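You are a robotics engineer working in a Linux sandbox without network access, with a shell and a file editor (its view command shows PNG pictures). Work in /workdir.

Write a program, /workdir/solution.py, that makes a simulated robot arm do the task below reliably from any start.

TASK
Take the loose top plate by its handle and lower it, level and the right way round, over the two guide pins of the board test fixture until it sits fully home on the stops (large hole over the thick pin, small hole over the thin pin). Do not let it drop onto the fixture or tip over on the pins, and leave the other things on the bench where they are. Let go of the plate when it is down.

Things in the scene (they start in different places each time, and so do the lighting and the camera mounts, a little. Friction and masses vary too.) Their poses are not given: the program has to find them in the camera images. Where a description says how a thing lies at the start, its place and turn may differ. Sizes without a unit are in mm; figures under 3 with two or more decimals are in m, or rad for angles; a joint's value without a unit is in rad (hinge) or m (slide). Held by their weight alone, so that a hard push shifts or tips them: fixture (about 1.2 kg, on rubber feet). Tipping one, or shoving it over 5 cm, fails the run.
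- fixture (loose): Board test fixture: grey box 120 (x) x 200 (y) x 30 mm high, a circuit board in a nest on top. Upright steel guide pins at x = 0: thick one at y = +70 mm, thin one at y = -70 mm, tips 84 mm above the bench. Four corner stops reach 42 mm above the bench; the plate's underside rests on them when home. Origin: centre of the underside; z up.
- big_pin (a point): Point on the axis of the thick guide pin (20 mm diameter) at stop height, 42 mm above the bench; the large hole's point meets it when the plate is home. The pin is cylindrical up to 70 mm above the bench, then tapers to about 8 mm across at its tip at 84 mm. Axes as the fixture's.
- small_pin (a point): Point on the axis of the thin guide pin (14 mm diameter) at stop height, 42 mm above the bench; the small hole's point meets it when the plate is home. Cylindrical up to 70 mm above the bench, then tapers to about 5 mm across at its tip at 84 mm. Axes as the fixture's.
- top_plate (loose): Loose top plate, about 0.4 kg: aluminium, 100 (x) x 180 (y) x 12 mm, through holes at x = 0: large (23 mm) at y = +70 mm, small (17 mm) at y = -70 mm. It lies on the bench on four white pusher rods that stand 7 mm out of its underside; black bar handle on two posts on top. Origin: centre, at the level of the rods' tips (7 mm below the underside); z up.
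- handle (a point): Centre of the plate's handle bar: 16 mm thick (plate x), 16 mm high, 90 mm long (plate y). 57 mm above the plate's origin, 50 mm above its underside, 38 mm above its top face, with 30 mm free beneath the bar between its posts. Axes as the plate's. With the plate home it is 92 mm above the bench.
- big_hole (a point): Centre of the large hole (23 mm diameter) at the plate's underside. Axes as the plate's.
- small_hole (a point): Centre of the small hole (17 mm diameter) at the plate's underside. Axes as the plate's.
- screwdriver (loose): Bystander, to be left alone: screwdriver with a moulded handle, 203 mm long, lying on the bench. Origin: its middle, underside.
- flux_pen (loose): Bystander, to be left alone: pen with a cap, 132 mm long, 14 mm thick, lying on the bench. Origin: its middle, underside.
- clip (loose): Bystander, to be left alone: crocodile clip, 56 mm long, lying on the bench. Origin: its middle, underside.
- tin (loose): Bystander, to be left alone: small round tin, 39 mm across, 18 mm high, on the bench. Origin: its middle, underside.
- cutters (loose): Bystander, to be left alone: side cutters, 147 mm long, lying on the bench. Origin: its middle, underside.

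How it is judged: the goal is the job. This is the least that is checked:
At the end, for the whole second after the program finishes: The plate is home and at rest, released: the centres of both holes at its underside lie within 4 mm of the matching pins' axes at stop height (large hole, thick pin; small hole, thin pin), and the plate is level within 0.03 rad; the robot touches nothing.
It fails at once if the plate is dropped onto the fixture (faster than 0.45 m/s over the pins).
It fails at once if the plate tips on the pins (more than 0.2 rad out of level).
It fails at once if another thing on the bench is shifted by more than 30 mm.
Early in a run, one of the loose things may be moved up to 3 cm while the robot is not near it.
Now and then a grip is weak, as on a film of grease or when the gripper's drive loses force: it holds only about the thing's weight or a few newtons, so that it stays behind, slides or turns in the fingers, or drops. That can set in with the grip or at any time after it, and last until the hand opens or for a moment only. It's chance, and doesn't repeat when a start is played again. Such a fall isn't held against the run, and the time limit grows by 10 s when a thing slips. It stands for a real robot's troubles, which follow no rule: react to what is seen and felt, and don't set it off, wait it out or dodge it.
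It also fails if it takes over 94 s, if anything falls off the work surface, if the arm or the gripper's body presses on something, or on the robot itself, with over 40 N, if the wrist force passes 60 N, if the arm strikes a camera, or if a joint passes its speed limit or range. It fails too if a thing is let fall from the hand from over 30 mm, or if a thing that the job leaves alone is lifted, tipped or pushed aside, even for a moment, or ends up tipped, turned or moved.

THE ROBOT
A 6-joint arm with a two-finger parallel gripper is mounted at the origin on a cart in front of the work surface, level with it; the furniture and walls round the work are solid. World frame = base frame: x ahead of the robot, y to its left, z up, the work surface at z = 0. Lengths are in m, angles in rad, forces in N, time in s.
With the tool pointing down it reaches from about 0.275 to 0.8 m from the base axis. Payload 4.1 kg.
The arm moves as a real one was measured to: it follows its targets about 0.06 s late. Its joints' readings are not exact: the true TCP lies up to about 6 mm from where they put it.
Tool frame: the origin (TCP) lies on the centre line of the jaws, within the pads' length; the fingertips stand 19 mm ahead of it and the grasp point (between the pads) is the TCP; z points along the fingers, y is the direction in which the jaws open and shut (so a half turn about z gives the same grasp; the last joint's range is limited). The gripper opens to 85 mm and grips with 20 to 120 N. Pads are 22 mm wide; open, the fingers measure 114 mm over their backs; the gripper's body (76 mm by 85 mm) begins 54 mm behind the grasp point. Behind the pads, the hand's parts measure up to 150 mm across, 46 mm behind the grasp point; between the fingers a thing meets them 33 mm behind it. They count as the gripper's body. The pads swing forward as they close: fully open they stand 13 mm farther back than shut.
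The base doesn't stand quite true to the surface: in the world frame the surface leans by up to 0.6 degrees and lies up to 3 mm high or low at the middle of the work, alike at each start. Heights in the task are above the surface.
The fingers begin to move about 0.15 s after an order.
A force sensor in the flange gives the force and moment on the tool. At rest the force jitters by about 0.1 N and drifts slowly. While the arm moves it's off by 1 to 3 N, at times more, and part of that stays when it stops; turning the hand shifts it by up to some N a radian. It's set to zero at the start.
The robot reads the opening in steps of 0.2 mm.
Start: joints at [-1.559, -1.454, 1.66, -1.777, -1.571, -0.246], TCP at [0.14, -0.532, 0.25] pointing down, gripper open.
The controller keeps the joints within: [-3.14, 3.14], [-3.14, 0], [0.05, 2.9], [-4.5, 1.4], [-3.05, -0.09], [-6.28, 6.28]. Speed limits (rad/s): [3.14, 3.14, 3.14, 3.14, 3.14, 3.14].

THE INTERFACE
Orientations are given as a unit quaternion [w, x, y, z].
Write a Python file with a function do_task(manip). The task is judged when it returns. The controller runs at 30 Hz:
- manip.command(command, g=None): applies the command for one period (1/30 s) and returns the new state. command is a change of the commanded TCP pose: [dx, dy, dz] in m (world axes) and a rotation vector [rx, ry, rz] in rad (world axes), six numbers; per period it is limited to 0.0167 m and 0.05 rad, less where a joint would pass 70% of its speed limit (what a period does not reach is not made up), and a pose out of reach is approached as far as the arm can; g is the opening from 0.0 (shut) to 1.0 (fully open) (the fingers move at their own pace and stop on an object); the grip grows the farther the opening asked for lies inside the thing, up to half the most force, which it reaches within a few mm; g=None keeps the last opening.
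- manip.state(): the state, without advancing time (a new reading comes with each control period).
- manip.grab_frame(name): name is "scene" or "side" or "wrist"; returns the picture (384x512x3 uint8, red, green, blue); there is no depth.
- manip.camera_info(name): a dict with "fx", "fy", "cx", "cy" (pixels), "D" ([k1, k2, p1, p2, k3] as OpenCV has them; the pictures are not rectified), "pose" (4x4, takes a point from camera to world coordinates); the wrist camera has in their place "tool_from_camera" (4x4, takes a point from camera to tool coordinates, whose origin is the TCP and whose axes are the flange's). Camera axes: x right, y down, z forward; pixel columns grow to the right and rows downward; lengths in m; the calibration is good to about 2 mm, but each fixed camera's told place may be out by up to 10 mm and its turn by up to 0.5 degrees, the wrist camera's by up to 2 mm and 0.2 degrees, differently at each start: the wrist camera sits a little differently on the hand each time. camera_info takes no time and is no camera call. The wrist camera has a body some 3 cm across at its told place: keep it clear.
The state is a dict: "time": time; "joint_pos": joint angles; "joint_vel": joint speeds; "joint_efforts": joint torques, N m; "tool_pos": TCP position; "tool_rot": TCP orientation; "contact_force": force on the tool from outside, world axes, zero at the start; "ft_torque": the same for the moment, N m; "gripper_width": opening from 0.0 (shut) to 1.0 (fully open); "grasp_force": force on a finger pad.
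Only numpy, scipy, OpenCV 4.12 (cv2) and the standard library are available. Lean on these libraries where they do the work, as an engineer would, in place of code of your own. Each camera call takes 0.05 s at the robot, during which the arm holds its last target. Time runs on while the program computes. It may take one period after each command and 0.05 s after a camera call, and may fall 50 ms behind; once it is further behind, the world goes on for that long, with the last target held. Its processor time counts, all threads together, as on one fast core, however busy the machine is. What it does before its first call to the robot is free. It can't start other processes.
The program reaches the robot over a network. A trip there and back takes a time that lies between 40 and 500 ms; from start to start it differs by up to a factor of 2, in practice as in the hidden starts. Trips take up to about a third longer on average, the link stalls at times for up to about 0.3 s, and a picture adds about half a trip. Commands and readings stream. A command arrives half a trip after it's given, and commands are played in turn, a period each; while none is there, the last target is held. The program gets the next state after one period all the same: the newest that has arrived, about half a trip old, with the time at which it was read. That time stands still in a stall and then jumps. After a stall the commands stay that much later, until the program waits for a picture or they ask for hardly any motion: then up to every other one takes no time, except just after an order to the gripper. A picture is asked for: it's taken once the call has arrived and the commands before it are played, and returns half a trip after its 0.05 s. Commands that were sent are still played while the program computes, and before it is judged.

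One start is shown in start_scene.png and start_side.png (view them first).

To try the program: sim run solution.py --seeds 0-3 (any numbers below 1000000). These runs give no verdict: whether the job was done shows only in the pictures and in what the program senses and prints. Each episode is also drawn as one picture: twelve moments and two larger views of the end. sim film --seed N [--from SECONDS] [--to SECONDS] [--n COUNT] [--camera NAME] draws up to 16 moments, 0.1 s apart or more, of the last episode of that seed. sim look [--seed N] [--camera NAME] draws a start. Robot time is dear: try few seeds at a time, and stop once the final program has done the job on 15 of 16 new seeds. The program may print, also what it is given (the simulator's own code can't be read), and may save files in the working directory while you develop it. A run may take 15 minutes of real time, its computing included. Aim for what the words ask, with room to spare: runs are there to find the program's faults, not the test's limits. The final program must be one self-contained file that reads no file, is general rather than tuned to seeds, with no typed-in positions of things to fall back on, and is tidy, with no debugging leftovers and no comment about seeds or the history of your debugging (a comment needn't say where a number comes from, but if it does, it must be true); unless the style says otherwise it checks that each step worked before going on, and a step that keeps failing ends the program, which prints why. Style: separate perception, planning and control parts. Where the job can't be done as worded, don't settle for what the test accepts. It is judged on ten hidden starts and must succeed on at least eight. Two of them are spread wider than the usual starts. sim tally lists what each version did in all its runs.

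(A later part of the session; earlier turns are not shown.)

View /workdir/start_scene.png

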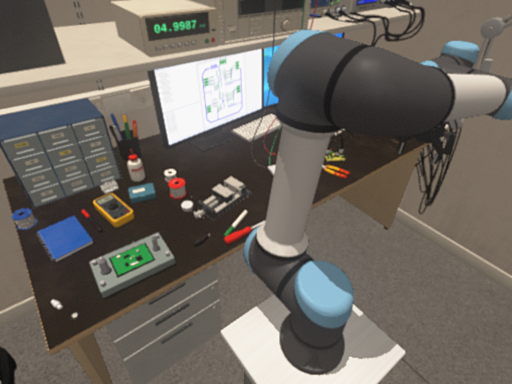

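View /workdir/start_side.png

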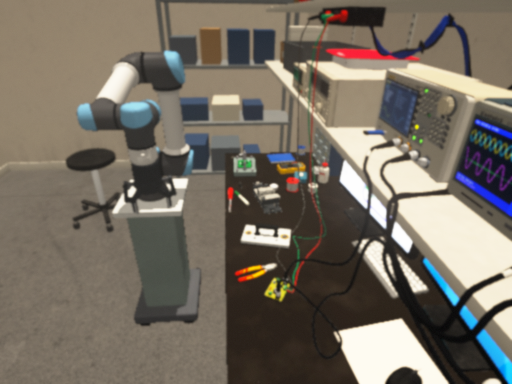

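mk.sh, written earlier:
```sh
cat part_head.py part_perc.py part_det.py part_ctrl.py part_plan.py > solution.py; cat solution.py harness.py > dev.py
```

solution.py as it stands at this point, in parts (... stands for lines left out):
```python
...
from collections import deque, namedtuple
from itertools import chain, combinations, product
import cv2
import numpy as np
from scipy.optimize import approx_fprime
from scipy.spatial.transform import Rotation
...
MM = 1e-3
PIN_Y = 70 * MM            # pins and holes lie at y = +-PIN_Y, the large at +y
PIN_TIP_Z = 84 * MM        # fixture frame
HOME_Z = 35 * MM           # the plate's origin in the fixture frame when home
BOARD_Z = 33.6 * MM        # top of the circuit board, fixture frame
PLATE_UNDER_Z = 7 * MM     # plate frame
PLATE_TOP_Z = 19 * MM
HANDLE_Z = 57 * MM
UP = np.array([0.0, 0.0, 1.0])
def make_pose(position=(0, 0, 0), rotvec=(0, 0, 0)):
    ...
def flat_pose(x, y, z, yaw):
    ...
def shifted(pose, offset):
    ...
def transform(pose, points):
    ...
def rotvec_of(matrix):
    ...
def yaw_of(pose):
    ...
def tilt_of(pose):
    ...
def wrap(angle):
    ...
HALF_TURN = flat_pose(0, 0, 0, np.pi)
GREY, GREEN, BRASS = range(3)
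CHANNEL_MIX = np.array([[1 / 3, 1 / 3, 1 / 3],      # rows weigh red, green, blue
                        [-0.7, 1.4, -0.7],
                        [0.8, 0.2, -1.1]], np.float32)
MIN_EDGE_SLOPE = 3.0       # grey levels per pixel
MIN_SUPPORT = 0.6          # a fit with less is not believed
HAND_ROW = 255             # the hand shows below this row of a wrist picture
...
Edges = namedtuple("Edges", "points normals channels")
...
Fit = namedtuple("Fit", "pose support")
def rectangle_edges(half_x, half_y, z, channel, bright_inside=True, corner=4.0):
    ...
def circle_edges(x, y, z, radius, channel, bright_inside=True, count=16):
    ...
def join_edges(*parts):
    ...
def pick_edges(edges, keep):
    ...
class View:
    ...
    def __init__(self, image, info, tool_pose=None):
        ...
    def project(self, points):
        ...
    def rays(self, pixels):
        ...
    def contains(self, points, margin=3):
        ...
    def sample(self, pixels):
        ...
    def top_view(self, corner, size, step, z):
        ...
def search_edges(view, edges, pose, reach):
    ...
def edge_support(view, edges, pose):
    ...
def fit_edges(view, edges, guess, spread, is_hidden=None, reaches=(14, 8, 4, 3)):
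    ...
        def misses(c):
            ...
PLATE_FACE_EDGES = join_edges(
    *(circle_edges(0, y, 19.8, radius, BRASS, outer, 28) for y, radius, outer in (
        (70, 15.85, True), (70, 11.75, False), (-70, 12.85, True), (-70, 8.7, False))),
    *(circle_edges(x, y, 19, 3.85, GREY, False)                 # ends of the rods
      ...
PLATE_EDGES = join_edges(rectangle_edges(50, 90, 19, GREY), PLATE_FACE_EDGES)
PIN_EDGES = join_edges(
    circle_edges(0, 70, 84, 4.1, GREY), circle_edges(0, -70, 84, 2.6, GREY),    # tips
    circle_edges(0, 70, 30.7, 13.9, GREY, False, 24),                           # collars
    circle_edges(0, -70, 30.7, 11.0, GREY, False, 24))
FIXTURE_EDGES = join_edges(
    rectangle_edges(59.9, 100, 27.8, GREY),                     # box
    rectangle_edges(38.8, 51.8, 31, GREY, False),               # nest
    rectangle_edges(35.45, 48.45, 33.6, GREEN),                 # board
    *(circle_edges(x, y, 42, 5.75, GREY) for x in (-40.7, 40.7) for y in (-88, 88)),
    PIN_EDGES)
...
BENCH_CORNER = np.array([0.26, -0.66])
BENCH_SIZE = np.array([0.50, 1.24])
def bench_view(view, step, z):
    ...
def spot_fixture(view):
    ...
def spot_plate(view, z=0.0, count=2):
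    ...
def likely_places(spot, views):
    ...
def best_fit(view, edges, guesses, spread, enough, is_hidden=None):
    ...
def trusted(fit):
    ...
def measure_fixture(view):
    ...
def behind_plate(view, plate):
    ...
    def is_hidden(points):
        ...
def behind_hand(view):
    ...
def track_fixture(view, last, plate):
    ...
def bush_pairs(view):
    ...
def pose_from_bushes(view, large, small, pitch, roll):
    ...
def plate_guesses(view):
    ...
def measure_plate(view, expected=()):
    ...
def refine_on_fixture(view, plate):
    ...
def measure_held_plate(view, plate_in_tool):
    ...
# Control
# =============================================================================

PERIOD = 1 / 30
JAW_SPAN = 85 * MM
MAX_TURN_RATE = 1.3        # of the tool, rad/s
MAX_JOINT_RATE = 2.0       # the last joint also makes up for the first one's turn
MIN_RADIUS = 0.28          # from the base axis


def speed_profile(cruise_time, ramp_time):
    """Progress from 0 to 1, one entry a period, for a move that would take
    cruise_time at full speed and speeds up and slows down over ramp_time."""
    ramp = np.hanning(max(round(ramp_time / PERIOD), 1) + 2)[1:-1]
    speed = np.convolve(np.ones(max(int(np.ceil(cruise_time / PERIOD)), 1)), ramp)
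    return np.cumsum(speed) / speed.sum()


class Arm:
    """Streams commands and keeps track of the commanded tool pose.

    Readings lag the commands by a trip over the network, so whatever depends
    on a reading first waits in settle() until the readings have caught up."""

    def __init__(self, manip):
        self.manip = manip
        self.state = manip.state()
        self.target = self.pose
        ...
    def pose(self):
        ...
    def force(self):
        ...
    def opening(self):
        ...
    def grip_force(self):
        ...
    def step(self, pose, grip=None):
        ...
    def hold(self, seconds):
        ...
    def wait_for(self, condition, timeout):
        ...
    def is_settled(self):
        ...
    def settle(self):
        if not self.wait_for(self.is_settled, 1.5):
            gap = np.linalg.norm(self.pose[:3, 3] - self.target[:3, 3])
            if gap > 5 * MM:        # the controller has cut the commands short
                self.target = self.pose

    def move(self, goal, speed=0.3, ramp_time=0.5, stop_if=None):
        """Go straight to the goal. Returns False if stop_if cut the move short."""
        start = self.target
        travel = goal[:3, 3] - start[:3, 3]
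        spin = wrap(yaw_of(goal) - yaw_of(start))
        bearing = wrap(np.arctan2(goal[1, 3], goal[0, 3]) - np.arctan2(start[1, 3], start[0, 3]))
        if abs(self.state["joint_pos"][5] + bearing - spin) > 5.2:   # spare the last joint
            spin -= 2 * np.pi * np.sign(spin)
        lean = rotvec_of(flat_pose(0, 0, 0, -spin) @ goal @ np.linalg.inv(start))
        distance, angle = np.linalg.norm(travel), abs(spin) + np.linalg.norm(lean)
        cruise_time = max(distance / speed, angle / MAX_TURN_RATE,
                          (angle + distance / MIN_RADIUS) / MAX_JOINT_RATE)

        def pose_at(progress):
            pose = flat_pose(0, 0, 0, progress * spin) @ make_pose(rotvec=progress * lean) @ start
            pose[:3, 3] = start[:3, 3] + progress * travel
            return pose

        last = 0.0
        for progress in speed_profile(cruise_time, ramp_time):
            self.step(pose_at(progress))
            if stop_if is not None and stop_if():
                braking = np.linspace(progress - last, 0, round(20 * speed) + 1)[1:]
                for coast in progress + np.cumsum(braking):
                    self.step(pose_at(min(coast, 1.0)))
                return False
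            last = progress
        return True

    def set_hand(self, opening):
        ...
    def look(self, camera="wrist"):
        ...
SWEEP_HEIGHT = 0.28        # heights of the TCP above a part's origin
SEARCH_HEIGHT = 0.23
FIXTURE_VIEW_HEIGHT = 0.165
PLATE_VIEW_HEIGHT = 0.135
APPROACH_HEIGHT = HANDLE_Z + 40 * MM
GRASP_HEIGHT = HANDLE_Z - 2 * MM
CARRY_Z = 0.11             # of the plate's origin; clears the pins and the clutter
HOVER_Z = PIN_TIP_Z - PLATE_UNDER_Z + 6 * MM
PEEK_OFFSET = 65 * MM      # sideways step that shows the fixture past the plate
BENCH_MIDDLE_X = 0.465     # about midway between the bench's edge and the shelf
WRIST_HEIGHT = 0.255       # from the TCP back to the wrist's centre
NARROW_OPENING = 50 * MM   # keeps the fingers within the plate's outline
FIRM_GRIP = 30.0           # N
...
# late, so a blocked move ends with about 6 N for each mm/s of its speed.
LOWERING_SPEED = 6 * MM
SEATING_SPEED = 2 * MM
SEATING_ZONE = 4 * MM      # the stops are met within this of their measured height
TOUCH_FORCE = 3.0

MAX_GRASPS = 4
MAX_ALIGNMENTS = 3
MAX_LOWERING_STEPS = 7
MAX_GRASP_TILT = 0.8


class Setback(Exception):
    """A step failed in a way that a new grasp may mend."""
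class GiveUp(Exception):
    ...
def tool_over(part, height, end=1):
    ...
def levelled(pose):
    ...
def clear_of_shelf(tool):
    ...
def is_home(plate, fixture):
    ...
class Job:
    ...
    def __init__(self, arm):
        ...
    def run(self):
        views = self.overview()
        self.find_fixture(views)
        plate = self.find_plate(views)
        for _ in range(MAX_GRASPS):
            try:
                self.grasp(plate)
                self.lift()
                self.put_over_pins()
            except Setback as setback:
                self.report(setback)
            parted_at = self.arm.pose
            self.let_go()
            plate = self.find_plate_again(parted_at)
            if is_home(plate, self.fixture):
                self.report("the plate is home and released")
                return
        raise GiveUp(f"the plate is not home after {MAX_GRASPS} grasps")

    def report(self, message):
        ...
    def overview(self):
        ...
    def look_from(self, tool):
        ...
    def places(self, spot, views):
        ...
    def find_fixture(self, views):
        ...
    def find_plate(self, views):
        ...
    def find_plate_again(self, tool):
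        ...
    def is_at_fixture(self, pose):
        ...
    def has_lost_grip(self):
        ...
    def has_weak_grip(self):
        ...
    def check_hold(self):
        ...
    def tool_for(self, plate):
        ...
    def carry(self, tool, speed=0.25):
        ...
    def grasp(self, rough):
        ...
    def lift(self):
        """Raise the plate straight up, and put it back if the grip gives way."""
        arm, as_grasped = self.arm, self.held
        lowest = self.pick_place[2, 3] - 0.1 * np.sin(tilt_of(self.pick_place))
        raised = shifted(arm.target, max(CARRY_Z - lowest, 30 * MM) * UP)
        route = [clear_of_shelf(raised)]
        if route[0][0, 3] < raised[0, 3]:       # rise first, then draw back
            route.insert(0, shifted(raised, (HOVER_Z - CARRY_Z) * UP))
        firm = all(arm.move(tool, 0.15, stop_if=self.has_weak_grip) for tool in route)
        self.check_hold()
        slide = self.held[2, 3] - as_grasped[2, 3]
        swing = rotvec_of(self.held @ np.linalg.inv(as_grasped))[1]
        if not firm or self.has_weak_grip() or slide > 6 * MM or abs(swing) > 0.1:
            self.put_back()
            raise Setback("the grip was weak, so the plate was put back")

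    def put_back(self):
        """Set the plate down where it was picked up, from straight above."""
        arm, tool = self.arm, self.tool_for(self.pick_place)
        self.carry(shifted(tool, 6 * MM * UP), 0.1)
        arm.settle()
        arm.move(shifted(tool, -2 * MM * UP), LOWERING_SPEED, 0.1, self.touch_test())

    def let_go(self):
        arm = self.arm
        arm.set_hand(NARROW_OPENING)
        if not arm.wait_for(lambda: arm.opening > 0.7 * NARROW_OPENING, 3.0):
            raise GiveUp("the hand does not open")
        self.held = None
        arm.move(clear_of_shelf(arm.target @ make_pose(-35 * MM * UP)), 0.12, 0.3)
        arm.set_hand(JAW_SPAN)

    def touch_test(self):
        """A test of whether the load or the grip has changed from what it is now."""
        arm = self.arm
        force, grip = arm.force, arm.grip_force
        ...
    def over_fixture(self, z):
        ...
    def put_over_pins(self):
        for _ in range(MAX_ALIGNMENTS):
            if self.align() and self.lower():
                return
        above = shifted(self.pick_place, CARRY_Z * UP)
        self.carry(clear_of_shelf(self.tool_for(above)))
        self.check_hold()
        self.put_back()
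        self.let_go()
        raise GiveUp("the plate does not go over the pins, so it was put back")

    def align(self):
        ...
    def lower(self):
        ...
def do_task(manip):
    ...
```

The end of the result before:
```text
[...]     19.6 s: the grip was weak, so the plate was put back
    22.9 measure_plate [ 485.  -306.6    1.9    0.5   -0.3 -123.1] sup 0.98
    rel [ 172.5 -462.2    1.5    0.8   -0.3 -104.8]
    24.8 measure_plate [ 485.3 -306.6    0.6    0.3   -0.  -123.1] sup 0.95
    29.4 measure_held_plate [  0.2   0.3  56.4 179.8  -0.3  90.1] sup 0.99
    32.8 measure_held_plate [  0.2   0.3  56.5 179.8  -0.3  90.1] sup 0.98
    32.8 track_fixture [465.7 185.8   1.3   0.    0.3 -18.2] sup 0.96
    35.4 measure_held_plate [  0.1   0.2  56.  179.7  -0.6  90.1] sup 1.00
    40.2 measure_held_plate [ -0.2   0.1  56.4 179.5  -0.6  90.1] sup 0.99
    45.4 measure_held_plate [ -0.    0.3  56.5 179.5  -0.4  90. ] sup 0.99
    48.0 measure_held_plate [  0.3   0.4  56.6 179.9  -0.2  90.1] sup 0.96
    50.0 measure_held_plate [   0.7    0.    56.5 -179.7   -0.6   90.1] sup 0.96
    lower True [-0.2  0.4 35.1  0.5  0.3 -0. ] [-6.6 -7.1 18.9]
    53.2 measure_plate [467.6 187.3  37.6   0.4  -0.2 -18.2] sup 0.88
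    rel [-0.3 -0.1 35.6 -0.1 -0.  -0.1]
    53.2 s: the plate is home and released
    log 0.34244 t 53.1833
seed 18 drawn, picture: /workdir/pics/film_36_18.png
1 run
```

```bash
cd /workdir; python3 - <<'E'
s=open('part_plan.py').read()
s=s.replace('''                self.report(setback)
''','''                self.report(setback)
                if self.held is not None and not self.has_lost_grip():
                    self.put_back()
''')
s=s.replace('''"""Raise the plate straight up, and put it back if the grip gives way."""''','''"""Raise the plate straight up and check that the grip holds."""''')
s=s.replace('''            self.put_back()
            raise Setback("the grip was weak, so the plate was put back")
''','''            raise Setback("the grip is weak")
''')
a=s.index("    def put_back");b=s.index("    def let_go")
s=s[:a]+'''    def put_back(self):
        """Set the plate down where it was picked up."""
        arm, down = self.arm, self.tool_for(self.pick_place)
        route = []
        if np.linalg.norm(arm.target[:2, 3] - down[:2, 3]) > 50 * MM:
            plate_z = (arm.target @ self.held)[2, 3]
            route += [shifted(arm.target, max(HOVER_Z + 5 * MM - plate_z, 0) * UP),
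                      clear_of_shelf(shifted(arm.target, (CARRY_Z - plate_z) * UP)),
                      clear_of_shelf(shifted(down, CARRY_Z * UP))]
        route.append(shifted(down, 6 * MM * UP))
        if all(arm.move(tool, 0.12, stop_if=self.has_lost_grip) for tool in route):
            arm.settle()
            arm.move(shifted(down, -2 * MM * UP), LOWERING_SPEED, 0.1, self.touch_test())

'''+s[b:]
a=s.index("        above = shifted(self.pick_place");b=s.index("    def align")
s=s[:a]+'''        raise Setback("the plate does not go over the pins")

'''+s[b:]
s=s.replace("MAX_ALIGNMENTS = 3","MAX_ALIGNMENTS = 2")
s=s.replace("JAW_SPAN)\n\n    def touch","JAW_SPAN)\n\n    def touch")
open('part_plan.py','w').write(s)
s=open('part_ctrl.py').read()
s=s.replace('''            gap = np.linalg.norm(self.pose[:3, 3] - self.target[:3, 3])
            if gap > 5 * MM:        # the controller has cut the commands short
                self.target = self.pose
''','''            self.target = self.pose     # the arm got no farther: go on from here
''')
s=s.replace('''                braking = np.linspace(progress - last, 0, round(20 * speed) + 1)[1:]
''','''                periods = round(speed / BRAKING / PERIOD)
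                braking = np.linspace(progress - last, 0, periods + 1)[1:]
''').replace("MIN_RADIUS = 0.28          # from the base axis\n","MIN_RADIUS = 0.28          # from the base axis\nBRAKING = 1.5              # m/s^2\n")
s=s.replace('''        bearing = wrap(np.arctan2(goal[1, 3], goal[0, 3]) - np.arctan2(start[1, 3], start[0, 3]))
        if abs(self.state["joint_pos"][5] + bearing - spin) > 5.2:   # spare the last joint
            spin -= 2 * np.pi * np.sign(spin)
''','''        swing = np.arctan2(goal[1, 3], goal[0, 3]) - np.arctan2(start[1, 3], start[0, 3])
        last_joint = self.state["joint_pos"][5] + swing - spin
        if abs(last_joint) > LAST_JOINT_RANGE and abs(spin) > 0.5:
            spin += 2 * np.pi * np.sign(last_joint)     # go the other way round
''').replace("BRAKING = 1.5","LAST_JOINT_RANGE = 4.8     # turns that would end beyond this are unwound\nBRAKING = 1.5")
s=s.replace('''    Readings lag the commands by a trip over the network, so whatever depends
    on a reading first waits in settle() until the readings have caught up."""''','''    Readings lag the commands by a trip over the network; settle() and look()
    return once they have caught up."""''')
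open('part_ctrl.py','w').write(s)
E
sh mk.sh; cat solution.py; awk 'length>100' solution.py; python3 -m pyflakes solution.py
```

```text
"""Put the loose top plate over the guide pins of the board test fixture.

The file has four parts: geometry, perception (pictures to poses), control
(poses to arm commands) and planning (the steps of the job and their checks).
Lengths are in m and angles in rad; a pose is a 4x4 matrix.
"""
from collections import deque, namedtuple
from itertools import chain, combinations, product

import cv2
import numpy as np
from scipy.optimize import approx_fprime
from scipy.spatial.transform import Rotation

# =============================================================================
# Geometry
# =============================================================================

MM = 1e-3
PIN_Y = 70 * MM            # pins and holes lie at y = +-PIN_Y, the large at +y
PIN_TIP_Z = 84 * MM        # fixture frame
HOME_Z = 35 * MM           # the plate's origin in the fixture frame when home
BOARD_Z = 33.6 * MM        # top of the circuit board, fixture frame
PLATE_UNDER_Z = 7 * MM     # plate frame
PLATE_TOP_Z = 19 * MM
HANDLE_Z = 57 * MM
UP = np.array([0.0, 0.0, 1.0])


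def make_pose(position=(0, 0, 0), rotvec=(0, 0, 0)):
    pose = np.eye(4)
    pose[:3, :3] = Rotation.from_rotvec(rotvec).as_matrix()
    pose[:3, 3] = position
    return pose


def flat_pose(x, y, z, yaw):
    return make_pose((x, y, z), (0, 0, yaw))


def shifted(pose, offset):
    """The pose moved by an offset given in world axes."""
    return make_pose(offset) @ pose


def transform(pose, points):
    return np.asarray(points) @ pose[:3, :3].T + pose[:3, 3]


def rotvec_of(matrix):
    return Rotation.from_matrix(matrix[:3, :3]).as_rotvec()


def yaw_of(pose):
    return np.arctan2(pose[1, 0], pose[0, 0])


def tilt_of(pose):
    return np.arccos(np.clip(pose[2, 2], -1, 1))


def wrap(angle):
    return (angle + np.pi) % (2 * np.pi) - np.pi


HALF_TURN = flat_pose(0, 0, 0, np.pi)


# =============================================================================
# Perception
# =============================================================================

GREY, GREEN, BRASS = range(3)
CHANNEL_MIX = np.array([[1 / 3, 1 / 3, 1 / 3],      # rows weigh red, green, blue
                        [-0.7, 1.4, -0.7],
                        [0.8, 0.2, -1.1]], np.float32)
MIN_EDGE_SLOPE = 3.0       # grey levels per pixel
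MIN_SUPPORT = 0.6          # a fit with less is not believed
HAND_ROW = 255             # the hand shows below this row of a wrist picture

# Sample points on a part's edges, each with the direction in which its
# channel grows darker.
Edges = namedtuple("Edges", "points normals channels")
# A fitted pose, with the share of the edge points in view that bear it out.
Fit = namedtuple("Fit", "pose support")


def rectangle_edges(half_x, half_y, z, channel, bright_inside=True, corner=4.0):
    """Edges of a centred rectangle, without its corners; sizes in mm."""
    rows = []
    for side in (1, -1):
        for y in np.linspace(corner - half_y, half_y - corner, int(half_y / 2)):
            rows.append((side * half_x, y, z, side, 0, 0))
        for x in np.linspace(corner - half_x, half_x - corner, int(half_x / 2)):
            rows.append((x, side * half_y, z, 0, side, 0))
    rows = np.array(rows, float)
    return Edges(rows[:, :3] * MM, rows[:, 3:] * (1 if bright_inside else -1),
                 np.full(len(rows), channel))


def circle_edges(x, y, z, radius, channel, bright_inside=True, count=16):
    """Edges of a level circle; sizes in mm."""
    angle = np.linspace(0, 2 * np.pi, count, endpoint=False)
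    outward = np.c_[np.cos(angle), np.sin(angle), np.zeros(count)]
    return Edges(((x, y, z) + radius * outward) * MM,
                 outward * (1 if bright_inside else -1), np.full(count, channel))


def join_edges(*parts):
    return Edges(*(np.concatenate(field) for field in zip(*parts)))


def pick_edges(edges, keep):
    return Edges(*(field[keep] for field in edges))


class View:
    """A picture with its calibration and the pose of the camera."""

    def __init__(self, image, info, tool_pose=None):
        self.image = image
        self.channels = cv2.transform(image.astype(np.float32), CHANNEL_MIX)
        self.matrix = np.array([[info["fx"], 0, info["cx"]],
                                [0, info["fy"], info["cy"]], [0, 0, 1]])
        self.distortion = np.asarray(info["D"], float)
        self.tool_pose = tool_pose
        self.pose = (np.asarray(info["pose"]) if tool_pose is None
                     else tool_pose @ info["tool_from_camera"])
        self.from_world = np.linalg.inv(self.pose)

    def project(self, points):
        in_camera = transform(self.from_world, points)
        return cv2.projectPoints(in_camera, np.zeros(3), np.zeros(3),
                                 self.matrix, self.distortion)[0][:, 0]

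    def rays(self, pixels):
        """Unit vectors in world axes through the pixels."""
        flat = cv2.undistortPoints(np.asarray(pixels, float).reshape(-1, 1, 2),
                                   self.matrix, self.distortion)[:, 0]
        rays = np.c_[flat, np.ones(len(flat))] @ self.pose[:3, :3].T
        return rays / np.linalg.norm(rays, axis=1, keepdims=True)

    def contains(self, points, margin=3):
        """Which points fall inside the picture."""
        height, width = self.image.shape[:2]
        in_camera = transform(self.from_world, points)
        ahead = np.linalg.norm(in_camera[:, :2], axis=1) < 1.2 * in_camera[:, 2]
        u, v = self.project(points).T
        return (ahead & (u > margin) & (u < width - 1 - margin)
                & (v > margin) & (v < height - 1 - margin))

    def sample(self, pixels):
        """The channels at an (n, m, 2) array of pixel positions."""
        return cv2.remap(self.channels, pixels.astype(np.float32), None,
                         cv2.INTER_CUBIC, borderMode=cv2.BORDER_REPLICATE)

    def top_view(self, corner, size, step, z):
        """The picture laid onto the level plane at height z; pixel (i, j) of
        the result lies at corner + step * (j, i)."""
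        plane = np.array([[step, 0, corner[0]], [0, step, corner[1]],
                          [0, 0, z], [0, 0, 1]])
        grid = cv2.initUndistortRectifyMap(
            self.matrix, self.distortion, None,
            np.linalg.inv(self.from_world[:3] @ plane), size, cv2.CV_32FC2)[0]
        return cv2.remap(self.image, grid, None, cv2.INTER_LINEAR)


def search_edges(view, edges, pose, reach):
    """Look for each edge along its normal, up to reach pixels either way.

    Returns the pixels found, the normals in the picture and the slopes."""
    points = transform(pose, edges.points)
    along = np.cross(UP, edges.normals) @ pose[:3, :3].T
    pixels = view.project(points)
    tangent = view.project(points + MM * along) - pixels
    normal = np.c_[-tangent[:, 1], tangent[:, 0]]
    normal /= np.linalg.norm(normal, axis=1, keepdims=True)
    offsets = np.arange(-reach - 1, reach + 1.25, 0.5)
    rows = np.arange(len(pixels))
    profile = view.sample(pixels[:, None] + offsets[:, None] * normal[:, None])
    profile = profile[rows, :, edges.channels]
    slope = (profile[:, :-4] - profile[:, 4:]) / 2
    offsets = offsets[2:-2]
    nearness = np.exp(-0.5 * (offsets / reach) ** 2)
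    peak = np.zeros(slope.shape, bool)
    peak[:, 1:-1] = (slope[:, 1:-1] >= slope[:, :-2]) & (slope[:, 1:-1] > slope[:, 2:])
    best = np.argmax(peak * np.sqrt(np.maximum(slope, 0)) * nearness, axis=1)
    best = np.clip(best, 1, len(offsets) - 2)
    before, at, after = (slope[rows, best + k] for k in (-1, 0, 1))
    fraction = (after - before) / np.maximum(2 * (2 * at - before - after), 1e-3)
    offset = offsets[best] + 0.5 * np.clip(fraction, -1, 1)
    return pixels + offset[:, None] * normal, normal, at * peak[rows, best]


def edge_support(view, edges, pose):
    """The share of the edges found within a pixel of where the pose puts them."""
    found, _, slope = search_edges(view, edges, pose, 3)
    miss = np.linalg.norm(found - view.project(transform(pose, edges.points)), axis=1)
    return np.mean((slope > MIN_EDGE_SLOPE) & (miss < 1.0))


def fit_edges(view, edges, guess, spread, is_hidden=None, reaches=(14, 8, 4, 3)):
    """Refine a pose until the part's edges meet those in the picture.

    spread says how far the guess may be off (x, y, z, and turns about them, in
    the part's axes); is_hidden tells which world points are covered."""
    change = np.zeros(6)
    pose = guess
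    for reach in reaches:
        points = transform(pose, edges.points)
        shown = view.contains(points)
        if is_hidden is not None:
            shown &= ~is_hidden(points)
        if shown.sum() < 30:
            return Fit(pose, 0.0)
        in_view = pick_edges(edges, shown)
        found, normal, slope = search_edges(view, in_view, pose, reach)
        good = slope > MIN_EDGE_SLOPE
        if good.sum() < 20:
            return Fit(pose, 0.0)
        points, found, normal = in_view.points[good], found[good], normal[good]

        def misses(c):
            pixels = view.project(transform(guess @ make_pose(c[:3], c[3:]), points))
            return np.sum((pixels - found) * normal, axis=1)

        miss, jacobian = misses(change), approx_fprime(change, misses, 1e-6)
        step = np.zeros(6)
        for scale in np.geomspace(reach / 2, reach / 8, 6):
            weight = 1 / np.hypot(scale, miss + jacobian @ step)    # Cauchy loss
            step = np.linalg.lstsq(
                np.vstack([weight[:, None] * jacobian, np.diag(1 / spread)]),
                -np.r_[weight * miss, change / spread], rcond=None)[0]
        change = change + step
        pose = guess @ make_pose(change[:3], change[3:])
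    return Fit(pose, edge_support(view, in_view, pose))


PLATE_FACE_EDGES = join_edges(
    *(circle_edges(0, y, 19.8, radius, BRASS, outer, 28) for y, radius, outer in (
        (70, 15.85, True), (70, 11.75, False), (-70, 12.85, True), (-70, 8.7, False))),
    *(circle_edges(x, y, 19, 3.85, GREY, False)                 # ends of the rods
      for x in (-28, 28) for y in (-42, 42)))
PLATE_EDGES = join_edges(rectangle_edges(50, 90, 19, GREY), PLATE_FACE_EDGES)
PIN_EDGES = join_edges(
    circle_edges(0, 70, 84, 4.1, GREY), circle_edges(0, -70, 84, 2.6, GREY),    # tips
    circle_edges(0, 70, 30.7, 13.9, GREY, False, 24),                           # collars
    circle_edges(0, -70, 30.7, 11.0, GREY, False, 24))
FIXTURE_EDGES = join_edges(
    rectangle_edges(59.9, 100, 27.8, GREY),                     # box
    rectangle_edges(38.8, 51.8, 31, GREY, False),               # nest
    rectangle_edges(35.45, 48.45, 33.6, GREEN),                 # board
    *(circle_edges(x, y, 42, 5.75, GREY) for x in (-40.7, 40.7) for y in (-88, 88)),
    PIN_EDGES)

# The part of the bench that is searched: lowest x and y, and extent.
BENCH_CORNER = np.array([0.26, -0.66])
BENCH_SIZE = np.array([0.50, 1.24])


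def bench_view(view, step, z):
    return view.top_view(BENCH_CORNER, tuple((BENCH_SIZE / step).astype(int)), step, z)


def spot_fixture(view):
    """The places that look like the fixture's green board, as (score, pose of
    the fixture up to a half turn)."""
    step, board_area = 2 * MM, 0.0069
    hsv = cv2.cvtColor(bench_view(view, step, BOARD_Z), cv2.COLOR_RGB2HSV)
    green = cv2.inRange(hsv, (45, 50, 40), (78, 255, 255))
    green = cv2.morphologyEx(green, cv2.MORPH_CLOSE, np.ones((5, 5)))
    green = cv2.morphologyEx(green, cv2.MORPH_OPEN, np.ones((7, 7)))
    found = []
    for blob in cv2.findContours(green, cv2.RETR_EXTERNAL, cv2.CHAIN_APPROX_SIMPLE)[0]:
        size = cv2.contourArea(blob) * step ** 2 / board_area
        if size > 0.25:
            centre, (width, height), angle = cv2.minAreaRect(blob)
            yaw = np.radians(angle) + (np.pi / 2 if width > height else 0)
            place = BENCH_CORNER + step * np.array(centre)
            found.append((min(size, 1 / size), flat_pose(*place, 0, yaw)))
    return found


def spot_plate(view, z=0.0, count=2):
    """The places that look most like the plate, a bright oblong on the dark
    bench, lying flat at height z, as (score, pose up to a half turn)."""
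    step, half = 5 * MM, 24
    top = bench_view(view, step, z + PLATE_TOP_Z)
    white = np.clip(top.min(axis=2), 80, 210).astype(np.float32)
    white = cv2.copyMakeBorder(white, *[half // 2] * 4, cv2.BORDER_CONSTANT, value=80)
    yaws = np.radians(np.arange(0, 180, 10))
    x, y = np.meshgrid(*[np.arange(-half, half + 1) * step] * 2)
    scores = []
    for yaw in yaws:
        across = np.abs(x * np.cos(yaw) + y * np.sin(yaw))
        along = np.abs(y * np.cos(yaw) - x * np.sin(yaw))
        outside = np.maximum(across - 50 * MM, along - 90 * MM)
        face = (outside < 0) & ((across > 15 * MM) | (along > 45 * MM))
        rim = (outside > 5 * MM) & (outside < 25 * MM)
        template = (face / face.sum() - rim / rim.sum()).astype(np.float32)
        scores.append(cv2.matchTemplate(white, template, cv2.TM_CCORR) / 130)
    best, turn = np.max(scores, axis=0), np.argmax(scores, axis=0)
    found = []
    for _ in range(count):
        _, score, _, (j, i) = cv2.minMaxLoc(best)
        place = BENCH_CORNER + step * (np.array([j, i]) + half - half // 2)
        found.append((score, flat_pose(*place, z, yaws[turn[i, j]])))
        cv2.circle(best, (j, i), 20, -1.0, cv2.FILLED)
    return found


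def likely_places(spot, views):
    """What spot finds in the views, best first and each place only once."""
    places = []
    for score, pose in sorted((f for v in views for f in spot(v)), key=lambda f: -f[0]):
        is_new = all(np.linalg.norm(pose[:2, 3] - other[:2, 3]) > 0.07 for other in places)
        if score > 0.25 and is_new:
            places.append(pose)
    return places


def best_fit(view, edges, guesses, spread, enough, is_hidden=None):
    """Fit from one guess after another until a fit has enough support."""
    best = Fit(None, 0.0)
    for guess in guesses:
        fit = fit_edges(view, edges, guess, spread, is_hidden)
        if fit.support > best.support:
            best = fit
        if best.support >= enough:
            break
    return best


def trusted(fit):
    return fit.pose if fit.support >= MIN_SUPPORT else None


def measure_fixture(view):
    """Pose of the uncovered fixture in a wrist view, or None."""
    spread = np.array([0.02, 0.02, 0.005, 0.01, 0.01, 0.2])
    for rough in likely_places(spot_fixture, [view]):
        fits = [fit_edges(view, FIXTURE_EDGES, rough @ turn, spread)
                for turn in (np.eye(4), HALF_TURN)]
        # Only the pins tell one end from the other.
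        fit = max(fits, key=lambda f: edge_support(view, PIN_EDGES, f.pose))
        if fit.support >= MIN_SUPPORT:
            return fit.pose
    return None


def behind_plate(view, plate):
    """A test of whether world points are covered by the plate or the hand."""
    eye = transform(np.linalg.inv(plate), view.pose[:3, 3])

    def is_hidden(points):
        rays = transform(np.linalg.inv(plate), points) - eye
< truncated lines 357-541 >
...abs(spin) > 0.5:
            spin += 2 * np.pi * np.sign(last_joint)     # go the other way round
        lean = rotvec_of(flat_pose(0, 0, 0, -spin) @ goal @ np.linalg.inv(start))
        distance, angle = np.linalg.norm(travel), abs(spin) + np.linalg.norm(lean)
        cruise_time = max(distance / speed, angle / MAX_TURN_RATE,
                          (angle + distance / MIN_RADIUS) / MAX_JOINT_RATE)

        def pose_at(progress):
            pose = flat_pose(0, 0, 0, progress * spin) @ make_pose(rotvec=progress * lean) @ start
            pose[:3, 3] = start[:3, 3] + progress * travel
            return pose

        last = 0.0
        for progress in speed_profile(cruise_time, ramp_time):
            self.step(pose_at(progress))
            if stop_if is not None and stop_if():
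                periods = round(speed / BRAKING / PERIOD)
                braking = np.linspace(progress - last, 0, periods + 1)[1:]
                for coast in progress + np.cumsum(braking):
                    self.step(pose_at(min(coast, 1.0)))
                return False
            last = progress
        return True

    def set_hand(self, opening):
        """Order the fingers to an opening without waiting for them."""
        self.step(self.target, opening / JAW_SPAN)

    def look(self, camera="wrist"):
        if camera != "wrist":
            return View(self.manip.grab_frame(camera), self.manip.camera_info(camera))
        self.hold(0.2)
        image = self.manip.grab_frame(camera)
        self.state = self.manip.state()
        self.settle()
        return View(image, self.manip.camera_info(camera), self.pose)


# =============================================================================
# Planning
# =============================================================================

SWEEP_HEIGHT = 0.28        # heights of the TCP above a part's origin
SEARCH_HEIGHT = 0.23
FIXTURE_VIEW_HEIGHT = 0.165
PLATE_VIEW_HEIGHT = 0.135
APPROACH_HEIGHT = HANDLE_Z + 40 * MM
GRASP_HEIGHT = HANDLE_Z - 2 * MM

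CARRY_Z = 0.11             # of the plate's origin; clears the pins and the clutter
HOVER_Z = PIN_TIP_Z - PLATE_UNDER_Z + 6 * MM
PEEK_OFFSET = 65 * MM      # sideways step that shows the fixture past the plate
BENCH_MIDDLE_X = 0.465     # about midway between the bench's edge and the shelf
WRIST_HEIGHT = 0.255       # from the TCP back to the wrist's centre

NARROW_OPENING = 50 * MM   # keeps the fingers within the plate's outline
FIRM_GRIP = 30.0           # N

# The arm gives way by about 0.1 mm a newton and a force is felt some 0.6 s
# late, so a blocked move ends with about 6 N for each mm/s of its speed.
LOWERING_SPEED = 6 * MM
SEATING_SPEED = 2 * MM
SEATING_ZONE = 4 * MM      # the stops are met within this of their measured height
TOUCH_FORCE = 3.0

MAX_GRASPS = 4
MAX_ALIGNMENTS = 2
MAX_LOWERING_STEPS = 7
MAX_GRASP_TILT = 0.8


class Setback(Exception):
    """A step failed in a way that a new grasp may mend."""


class GiveUp(Exception):
    """The job cannot be finished."""


def tool_over(part, height, end=1):
    """The tool pointing down at a part, with the camera over its +y or -y end."""
    return part @ flat_pose(0, 0, height, end * np.pi / 2) @ make_pose(rotvec=(np.pi, 0, 0))


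def levelled(pose):
    return flat_pose(*pose[:3, 3], yaw_of(pose))


def clear_of_shelf(tool):
    """The tool pose, drawn back as far as keeps the wrist off the shelf over the
    bench. The bound is a plane, so it also holds between two such poses."""
    x, _, z = transform(tool, (0, 0, -WRIST_HEIGHT))
    excess = x - (0.555 - 0.8 * (z - 0.42))
    return shifted(tool, (-max(excess, 0), 0, 0))


def is_home(plate, fixture):
    offset = np.linalg.inv(fixture) @ plate
    holes = np.array([[0, PIN_Y, 0], [0, -PIN_Y, 0]])
    miss = transform(offset, holes) - holes - HOME_Z * UP
    return np.linalg.norm(miss, axis=1).max() < 4 * MM and tilt_of(offset) < 0.03


class Job:
    """The steps of the job, and what is known so far about the two parts."""

    def __init__(self, arm):
        self.arm = arm
        self.fixture = None      # pose in the world
        self.end = None          # the end of either part that the camera is over
        self.held = None         # pose of the plate in the tool frame
        self.pick_place = None   # pose in which the plate was last picked up

    def run(self):
        views = self.overview()
        self.find_fixture(views)
        plate = self.find_plate(views)
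        for _ in range(MAX_GRASPS):
            try:
                self.grasp(plate)
                self.lift()
                self.put_over_pins()
            except Setback as setback:
                self.report(setback)
                if self.held is not None and not self.has_lost_grip():
                    self.put_back()
            parted_at = self.arm.pose
            self.let_go()
            plate = self.find_plate_again(parted_at)
            if is_home(plate, self.fixture):
                self.report("the plate is home and released")
                return
        raise GiveUp(f"the plate is not home after {MAX_GRASPS} grasps")

    def report(self, message):
        print(f"{self.arm.state['time']:.1f} s: {message}")

    # ---- finding the parts ----

    def overview(self):
        return [self.arm.look("side"), self.arm.look("scene")]

    def look_from(self, tool):
        self.arm.move(clear_of_shelf(tool))
        return self.arm.look()

    def places(self, spot, views):
        """Where to look for a part: what the fixed cameras suggest, and after
        that what a sweep of the wrist camera along the bench turns up."""
        yield from likely_places(spot, views)[:2]
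        for share in (0.25, 0.45, 0.65, 0.8):
            y = BENCH_CORNER[1] + share * BENCH_SIZE[1]
            over = flat_pose(BENCH_MIDDLE_X, y, 0, np.pi / 2)
            view = self.look_from(tool_over(over, SWEEP_HEIGHT))
            yield from likely_places(spot, [view])[:1]

    def find_fixture(self, views):
        for place in self.places(spot_fixture, views):
            # Turn the hand so that the later peek is towards the bench's middle.
            tool = tool_over(place, SEARCH_HEIGHT)
            if tool[0, 1] * (BENCH_MIDDLE_X - place[0, 3]) < 0:
                tool = tool @ HALF_TURN
            rough = measure_fixture(self.look_from(tool))
            if rough is None:
                continue
            self.end = np.sign(tool[:3, 0] @ rough[:3, 1])
            view = self.look_from(tool_over(levelled(rough), FIXTURE_VIEW_HEIGHT, self.end))
            self.fixture = measure_fixture(view)
            if self.fixture is not None:
                return
        raise GiveUp("the fixture was not found")

    def find_plate(self, views):
        for place in self.places(spot_plate, views):
            # Seen crosswise, the plate is a quarter turn from either grasp.
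            crosswise = place @ flat_pose(0, 0, 0, np.pi / 2)
            end = 1 if crosswise[:3, 1] @ self.arm.target[:3, 0] > 0 else -1
            plate = measure_plate(self.look_from(tool_over(crosswise, SEARCH_HEIGHT, end)))
            if plate is not None:
                return plate
        raise GiveUp("the plate was not found lying handle up")

    def find_plate_again(self, tool):
        """Find where the plate has come to rest, first of all below the tool
        pose at which it left the hand."""
        below = flat_pose(*tool[:2, 3], 0, yaw_of(tool) - self.end * np.pi / 2)
        if self.is_at_fixture(below):
            view = self.look_from(
                tool_over(levelled(self.fixture), FIXTURE_VIEW_HEIGHT, self.end))
            plate = measure_plate(view, [self.fixture @ make_pose(HOME_Z * UP)])
            if plate is not None:
                return refine_on_fixture(view, plate)
        plate = measure_plate(self.look_from(tool_over(below, SEARCH_HEIGHT, self.end)))
        return plate if plate is not None else self.find_plate(self.overview())

    def is_at_fixture(self, pose):
        return np.linalg.norm(pose[:2, 3] - self.fixture[:2, 3]) < 30 * MM

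    # ---- holding the plate ----

    def has_lost_grip(self):
        return not 11 * MM < self.arm.opening < 20 * MM

    def has_weak_grip(self):
        return self.has_lost_grip() or self.arm.grip_force < FIRM_GRIP

    def check_hold(self):
        """Measure how the plate sits in the hand. Returns the view."""
        if not self.has_lost_grip():
            view = self.arm.look()
            held = measure_held_plate(view, self.held)
            if held is not None and not self.has_lost_grip():
                self.held = held
                return view
        raise Setback("the plate is not seen to be held")

    def tool_for(self, plate):
        return plate @ np.linalg.inv(self.held)

    def carry(self, tool, speed=0.25):
        if not self.arm.move(tool, speed, stop_if=self.has_lost_grip):
            raise Setback("the plate slipped out of the hand")

    def grasp(self, rough):
        arm = self.arm
        if tilt_of(rough) > MAX_GRASP_TILT:
            raise GiveUp("the plate lies too steeply to be grasped")
        view = self.look_from(tool_over(rough, PLATE_VIEW_HEIGHT, self.end))
        plate = measure_plate(view, [rough])
        if plate is None or plate[:3, 1] @ rough[:3, 1] < 0:
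            raise Setback("the plate was not confirmed from close by")
        if self.is_at_fixture(plate):
            plate = refine_on_fixture(view, plate)
        arm.set_hand(NARROW_OPENING)
        arm.move(tool_over(plate, APPROACH_HEIGHT, self.end), 0.15, 0.3)
        arm.move(tool_over(plate, GRASP_HEIGHT, self.end), 0.1, 0.3)
        arm.set_hand(0.0)
        if not arm.wait_for(lambda: not self.has_weak_grip(), 2.5):
            raise Setback("the fingers have no firm grip on the handle")
        arm.hold(0.2)
        self.held = np.linalg.inv(arm.target) @ plate
        self.pick_place = plate

    def lift(self):
        """Raise the plate straight up and check that the grip holds."""
        arm, as_grasped = self.arm, self.held
        lowest = self.pick_place[2, 3] - 0.1 * np.sin(tilt_of(self.pick_place))
        raised = shifted(arm.target, max(CARRY_Z - lowest, 30 * MM) * UP)
        route = [clear_of_shelf(raised)]
        if route[0][0, 3] < raised[0, 3]:       # rise first, then draw back
            route.insert(0, shifted(raised, (HOVER_Z - CARRY_Z) * UP))
        firm = all(arm.move(tool, 0.15, stop_if=self.has_weak_grip) for tool in route)
        self.check_hold()
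        slide = self.held[2, 3] - as_grasped[2, 3]
        swing = rotvec_of(self.held @ np.linalg.inv(as_grasped))[1]
        if not firm or self.has_weak_grip() or slide > 6 * MM or abs(swing) > 0.1:
            raise Setback("the grip is weak")

    def put_back(self):
        """Set the plate down where it was picked up."""
        arm, down = self.arm, self.tool_for(self.pick_place)
        route = []
        if np.linalg.norm(arm.target[:2, 3] - down[:2, 3]) > 50 * MM:
            plate_z = (arm.target @ self.held)[2, 3]
            route += [shifted(arm.target, max(HOVER_Z + 5 * MM - plate_z, 0) * UP),
                      clear_of_shelf(shifted(arm.target, (CARRY_Z - plate_z) * UP)),
                      clear_of_shelf(shifted(down, CARRY_Z * UP))]
        route.append(shifted(down, 6 * MM * UP))
        if all(arm.move(tool, 0.12, stop_if=self.has_lost_grip) for tool in route):
            arm.settle()
            arm.move(shifted(down, -2 * MM * UP), LOWERING_SPEED, 0.1, self.touch_test())

    def let_go(self):
        arm = self.arm
        arm.set_hand(NARROW_OPENING)
        if not arm.wait_for(lambda: arm.opening > 0.7 * NARROW_OPENING, 3.0):
            raise GiveUp("the hand does not open")
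        self.held = None
        arm.move(clear_of_shelf(arm.target @ make_pose(-35 * MM * UP)), 0.12, 0.3)
        arm.set_hand(JAW_SPAN)

    def touch_test(self):
        """A test of whether the load or the grip has changed from what it is now."""
        arm = self.arm
        force, grip = arm.force, arm.grip_force
        return lambda: (np.linalg.norm(arm.force - force) > TOUCH_FORCE
                        or abs(arm.grip_force - grip) > 5 or self.has_lost_grip())

    # ---- putting it over the pins ----

    def over_fixture(self, z):
        """The tool pose that holds the plate in line with the pins at height z."""
        return self.tool_for(self.fixture @ make_pose(z * UP))

    def put_over_pins(self):
        for _ in range(MAX_ALIGNMENTS):
            if self.align() and self.lower():
                return
        raise Setback("the plate does not go over the pins")

    def align(self):
        """See where the fixture stands now and bring the plate just above the pins."""
        aside = self.end * PEEK_OFFSET * self.fixture[:3, 0]
        self.carry(clear_of_shelf(shifted(self.over_fixture(CARRY_Z), aside)))
        view = self.check_hold()
        fixture = track_fixture(view, self.fixture, view.tool_pose @ self.held)
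        if fixture is None:
            self.report("the fixture was not seen beside the plate")
            return False
        change = np.linalg.inv(self.fixture) @ fixture
        # The earlier view, from straight above, is the better one while it holds.
        if np.linalg.norm(change[:2, 3]) > 1.5 * MM or abs(yaw_of(change)) > 0.006:
            self.fixture = fixture
        self.carry(self.over_fixture(HOVER_Z), 0.12)
        return True

    def lower(self):
        """Lower the plate by feel until the stops carry it. If it is blocked on
        the way, lift it clear and return False."""
        arm = self.arm
        hanging = None
        for _ in range(MAX_LOWERING_STEPS):
            self.check_hold()
            arm.hold(0.1)
            if hanging is None:
                hanging = arm.force
            push = arm.force - hanging
            gap = (np.linalg.inv(self.fixture) @ arm.pose @ self.held)[2, 3] - HOME_Z
            if push[2] > TOUCH_FORCE and gap < SEATING_ZONE:
                return True
            sideways = np.linalg.norm(push[:2])
            if sideways > TOUCH_FORCE / 2:      # a pin rubs: give way to it
                self.fixture = shifted(self.fixture, np.r_[push[:2] / sideways * 0.7 * MM, 0])
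            if push[2] > TOUCH_FORCE:
                break
            is_touching = self.touch_test()
            arm.move(self.over_fixture(HOME_Z + gap), 0.02, 0.2)
            if gap > SEATING_ZONE + MM:
                goal, speed = HOME_Z + SEATING_ZONE, LOWERING_SPEED
            else:
                goal, speed = HOME_Z - SEATING_ZONE, SEATING_SPEED
            arm.move(self.over_fixture(goal), speed, 0.1, is_touching)
        self.report("the plate is blocked on its way down")
        self.carry(self.over_fixture(HOVER_Z + 5 * MM), 0.04)
        return False


def do_task(manip):
    try:
        Job(Arm(manip)).run()
    except GiveUp as reason:
        print(f"Stopped: {reason}.")
```

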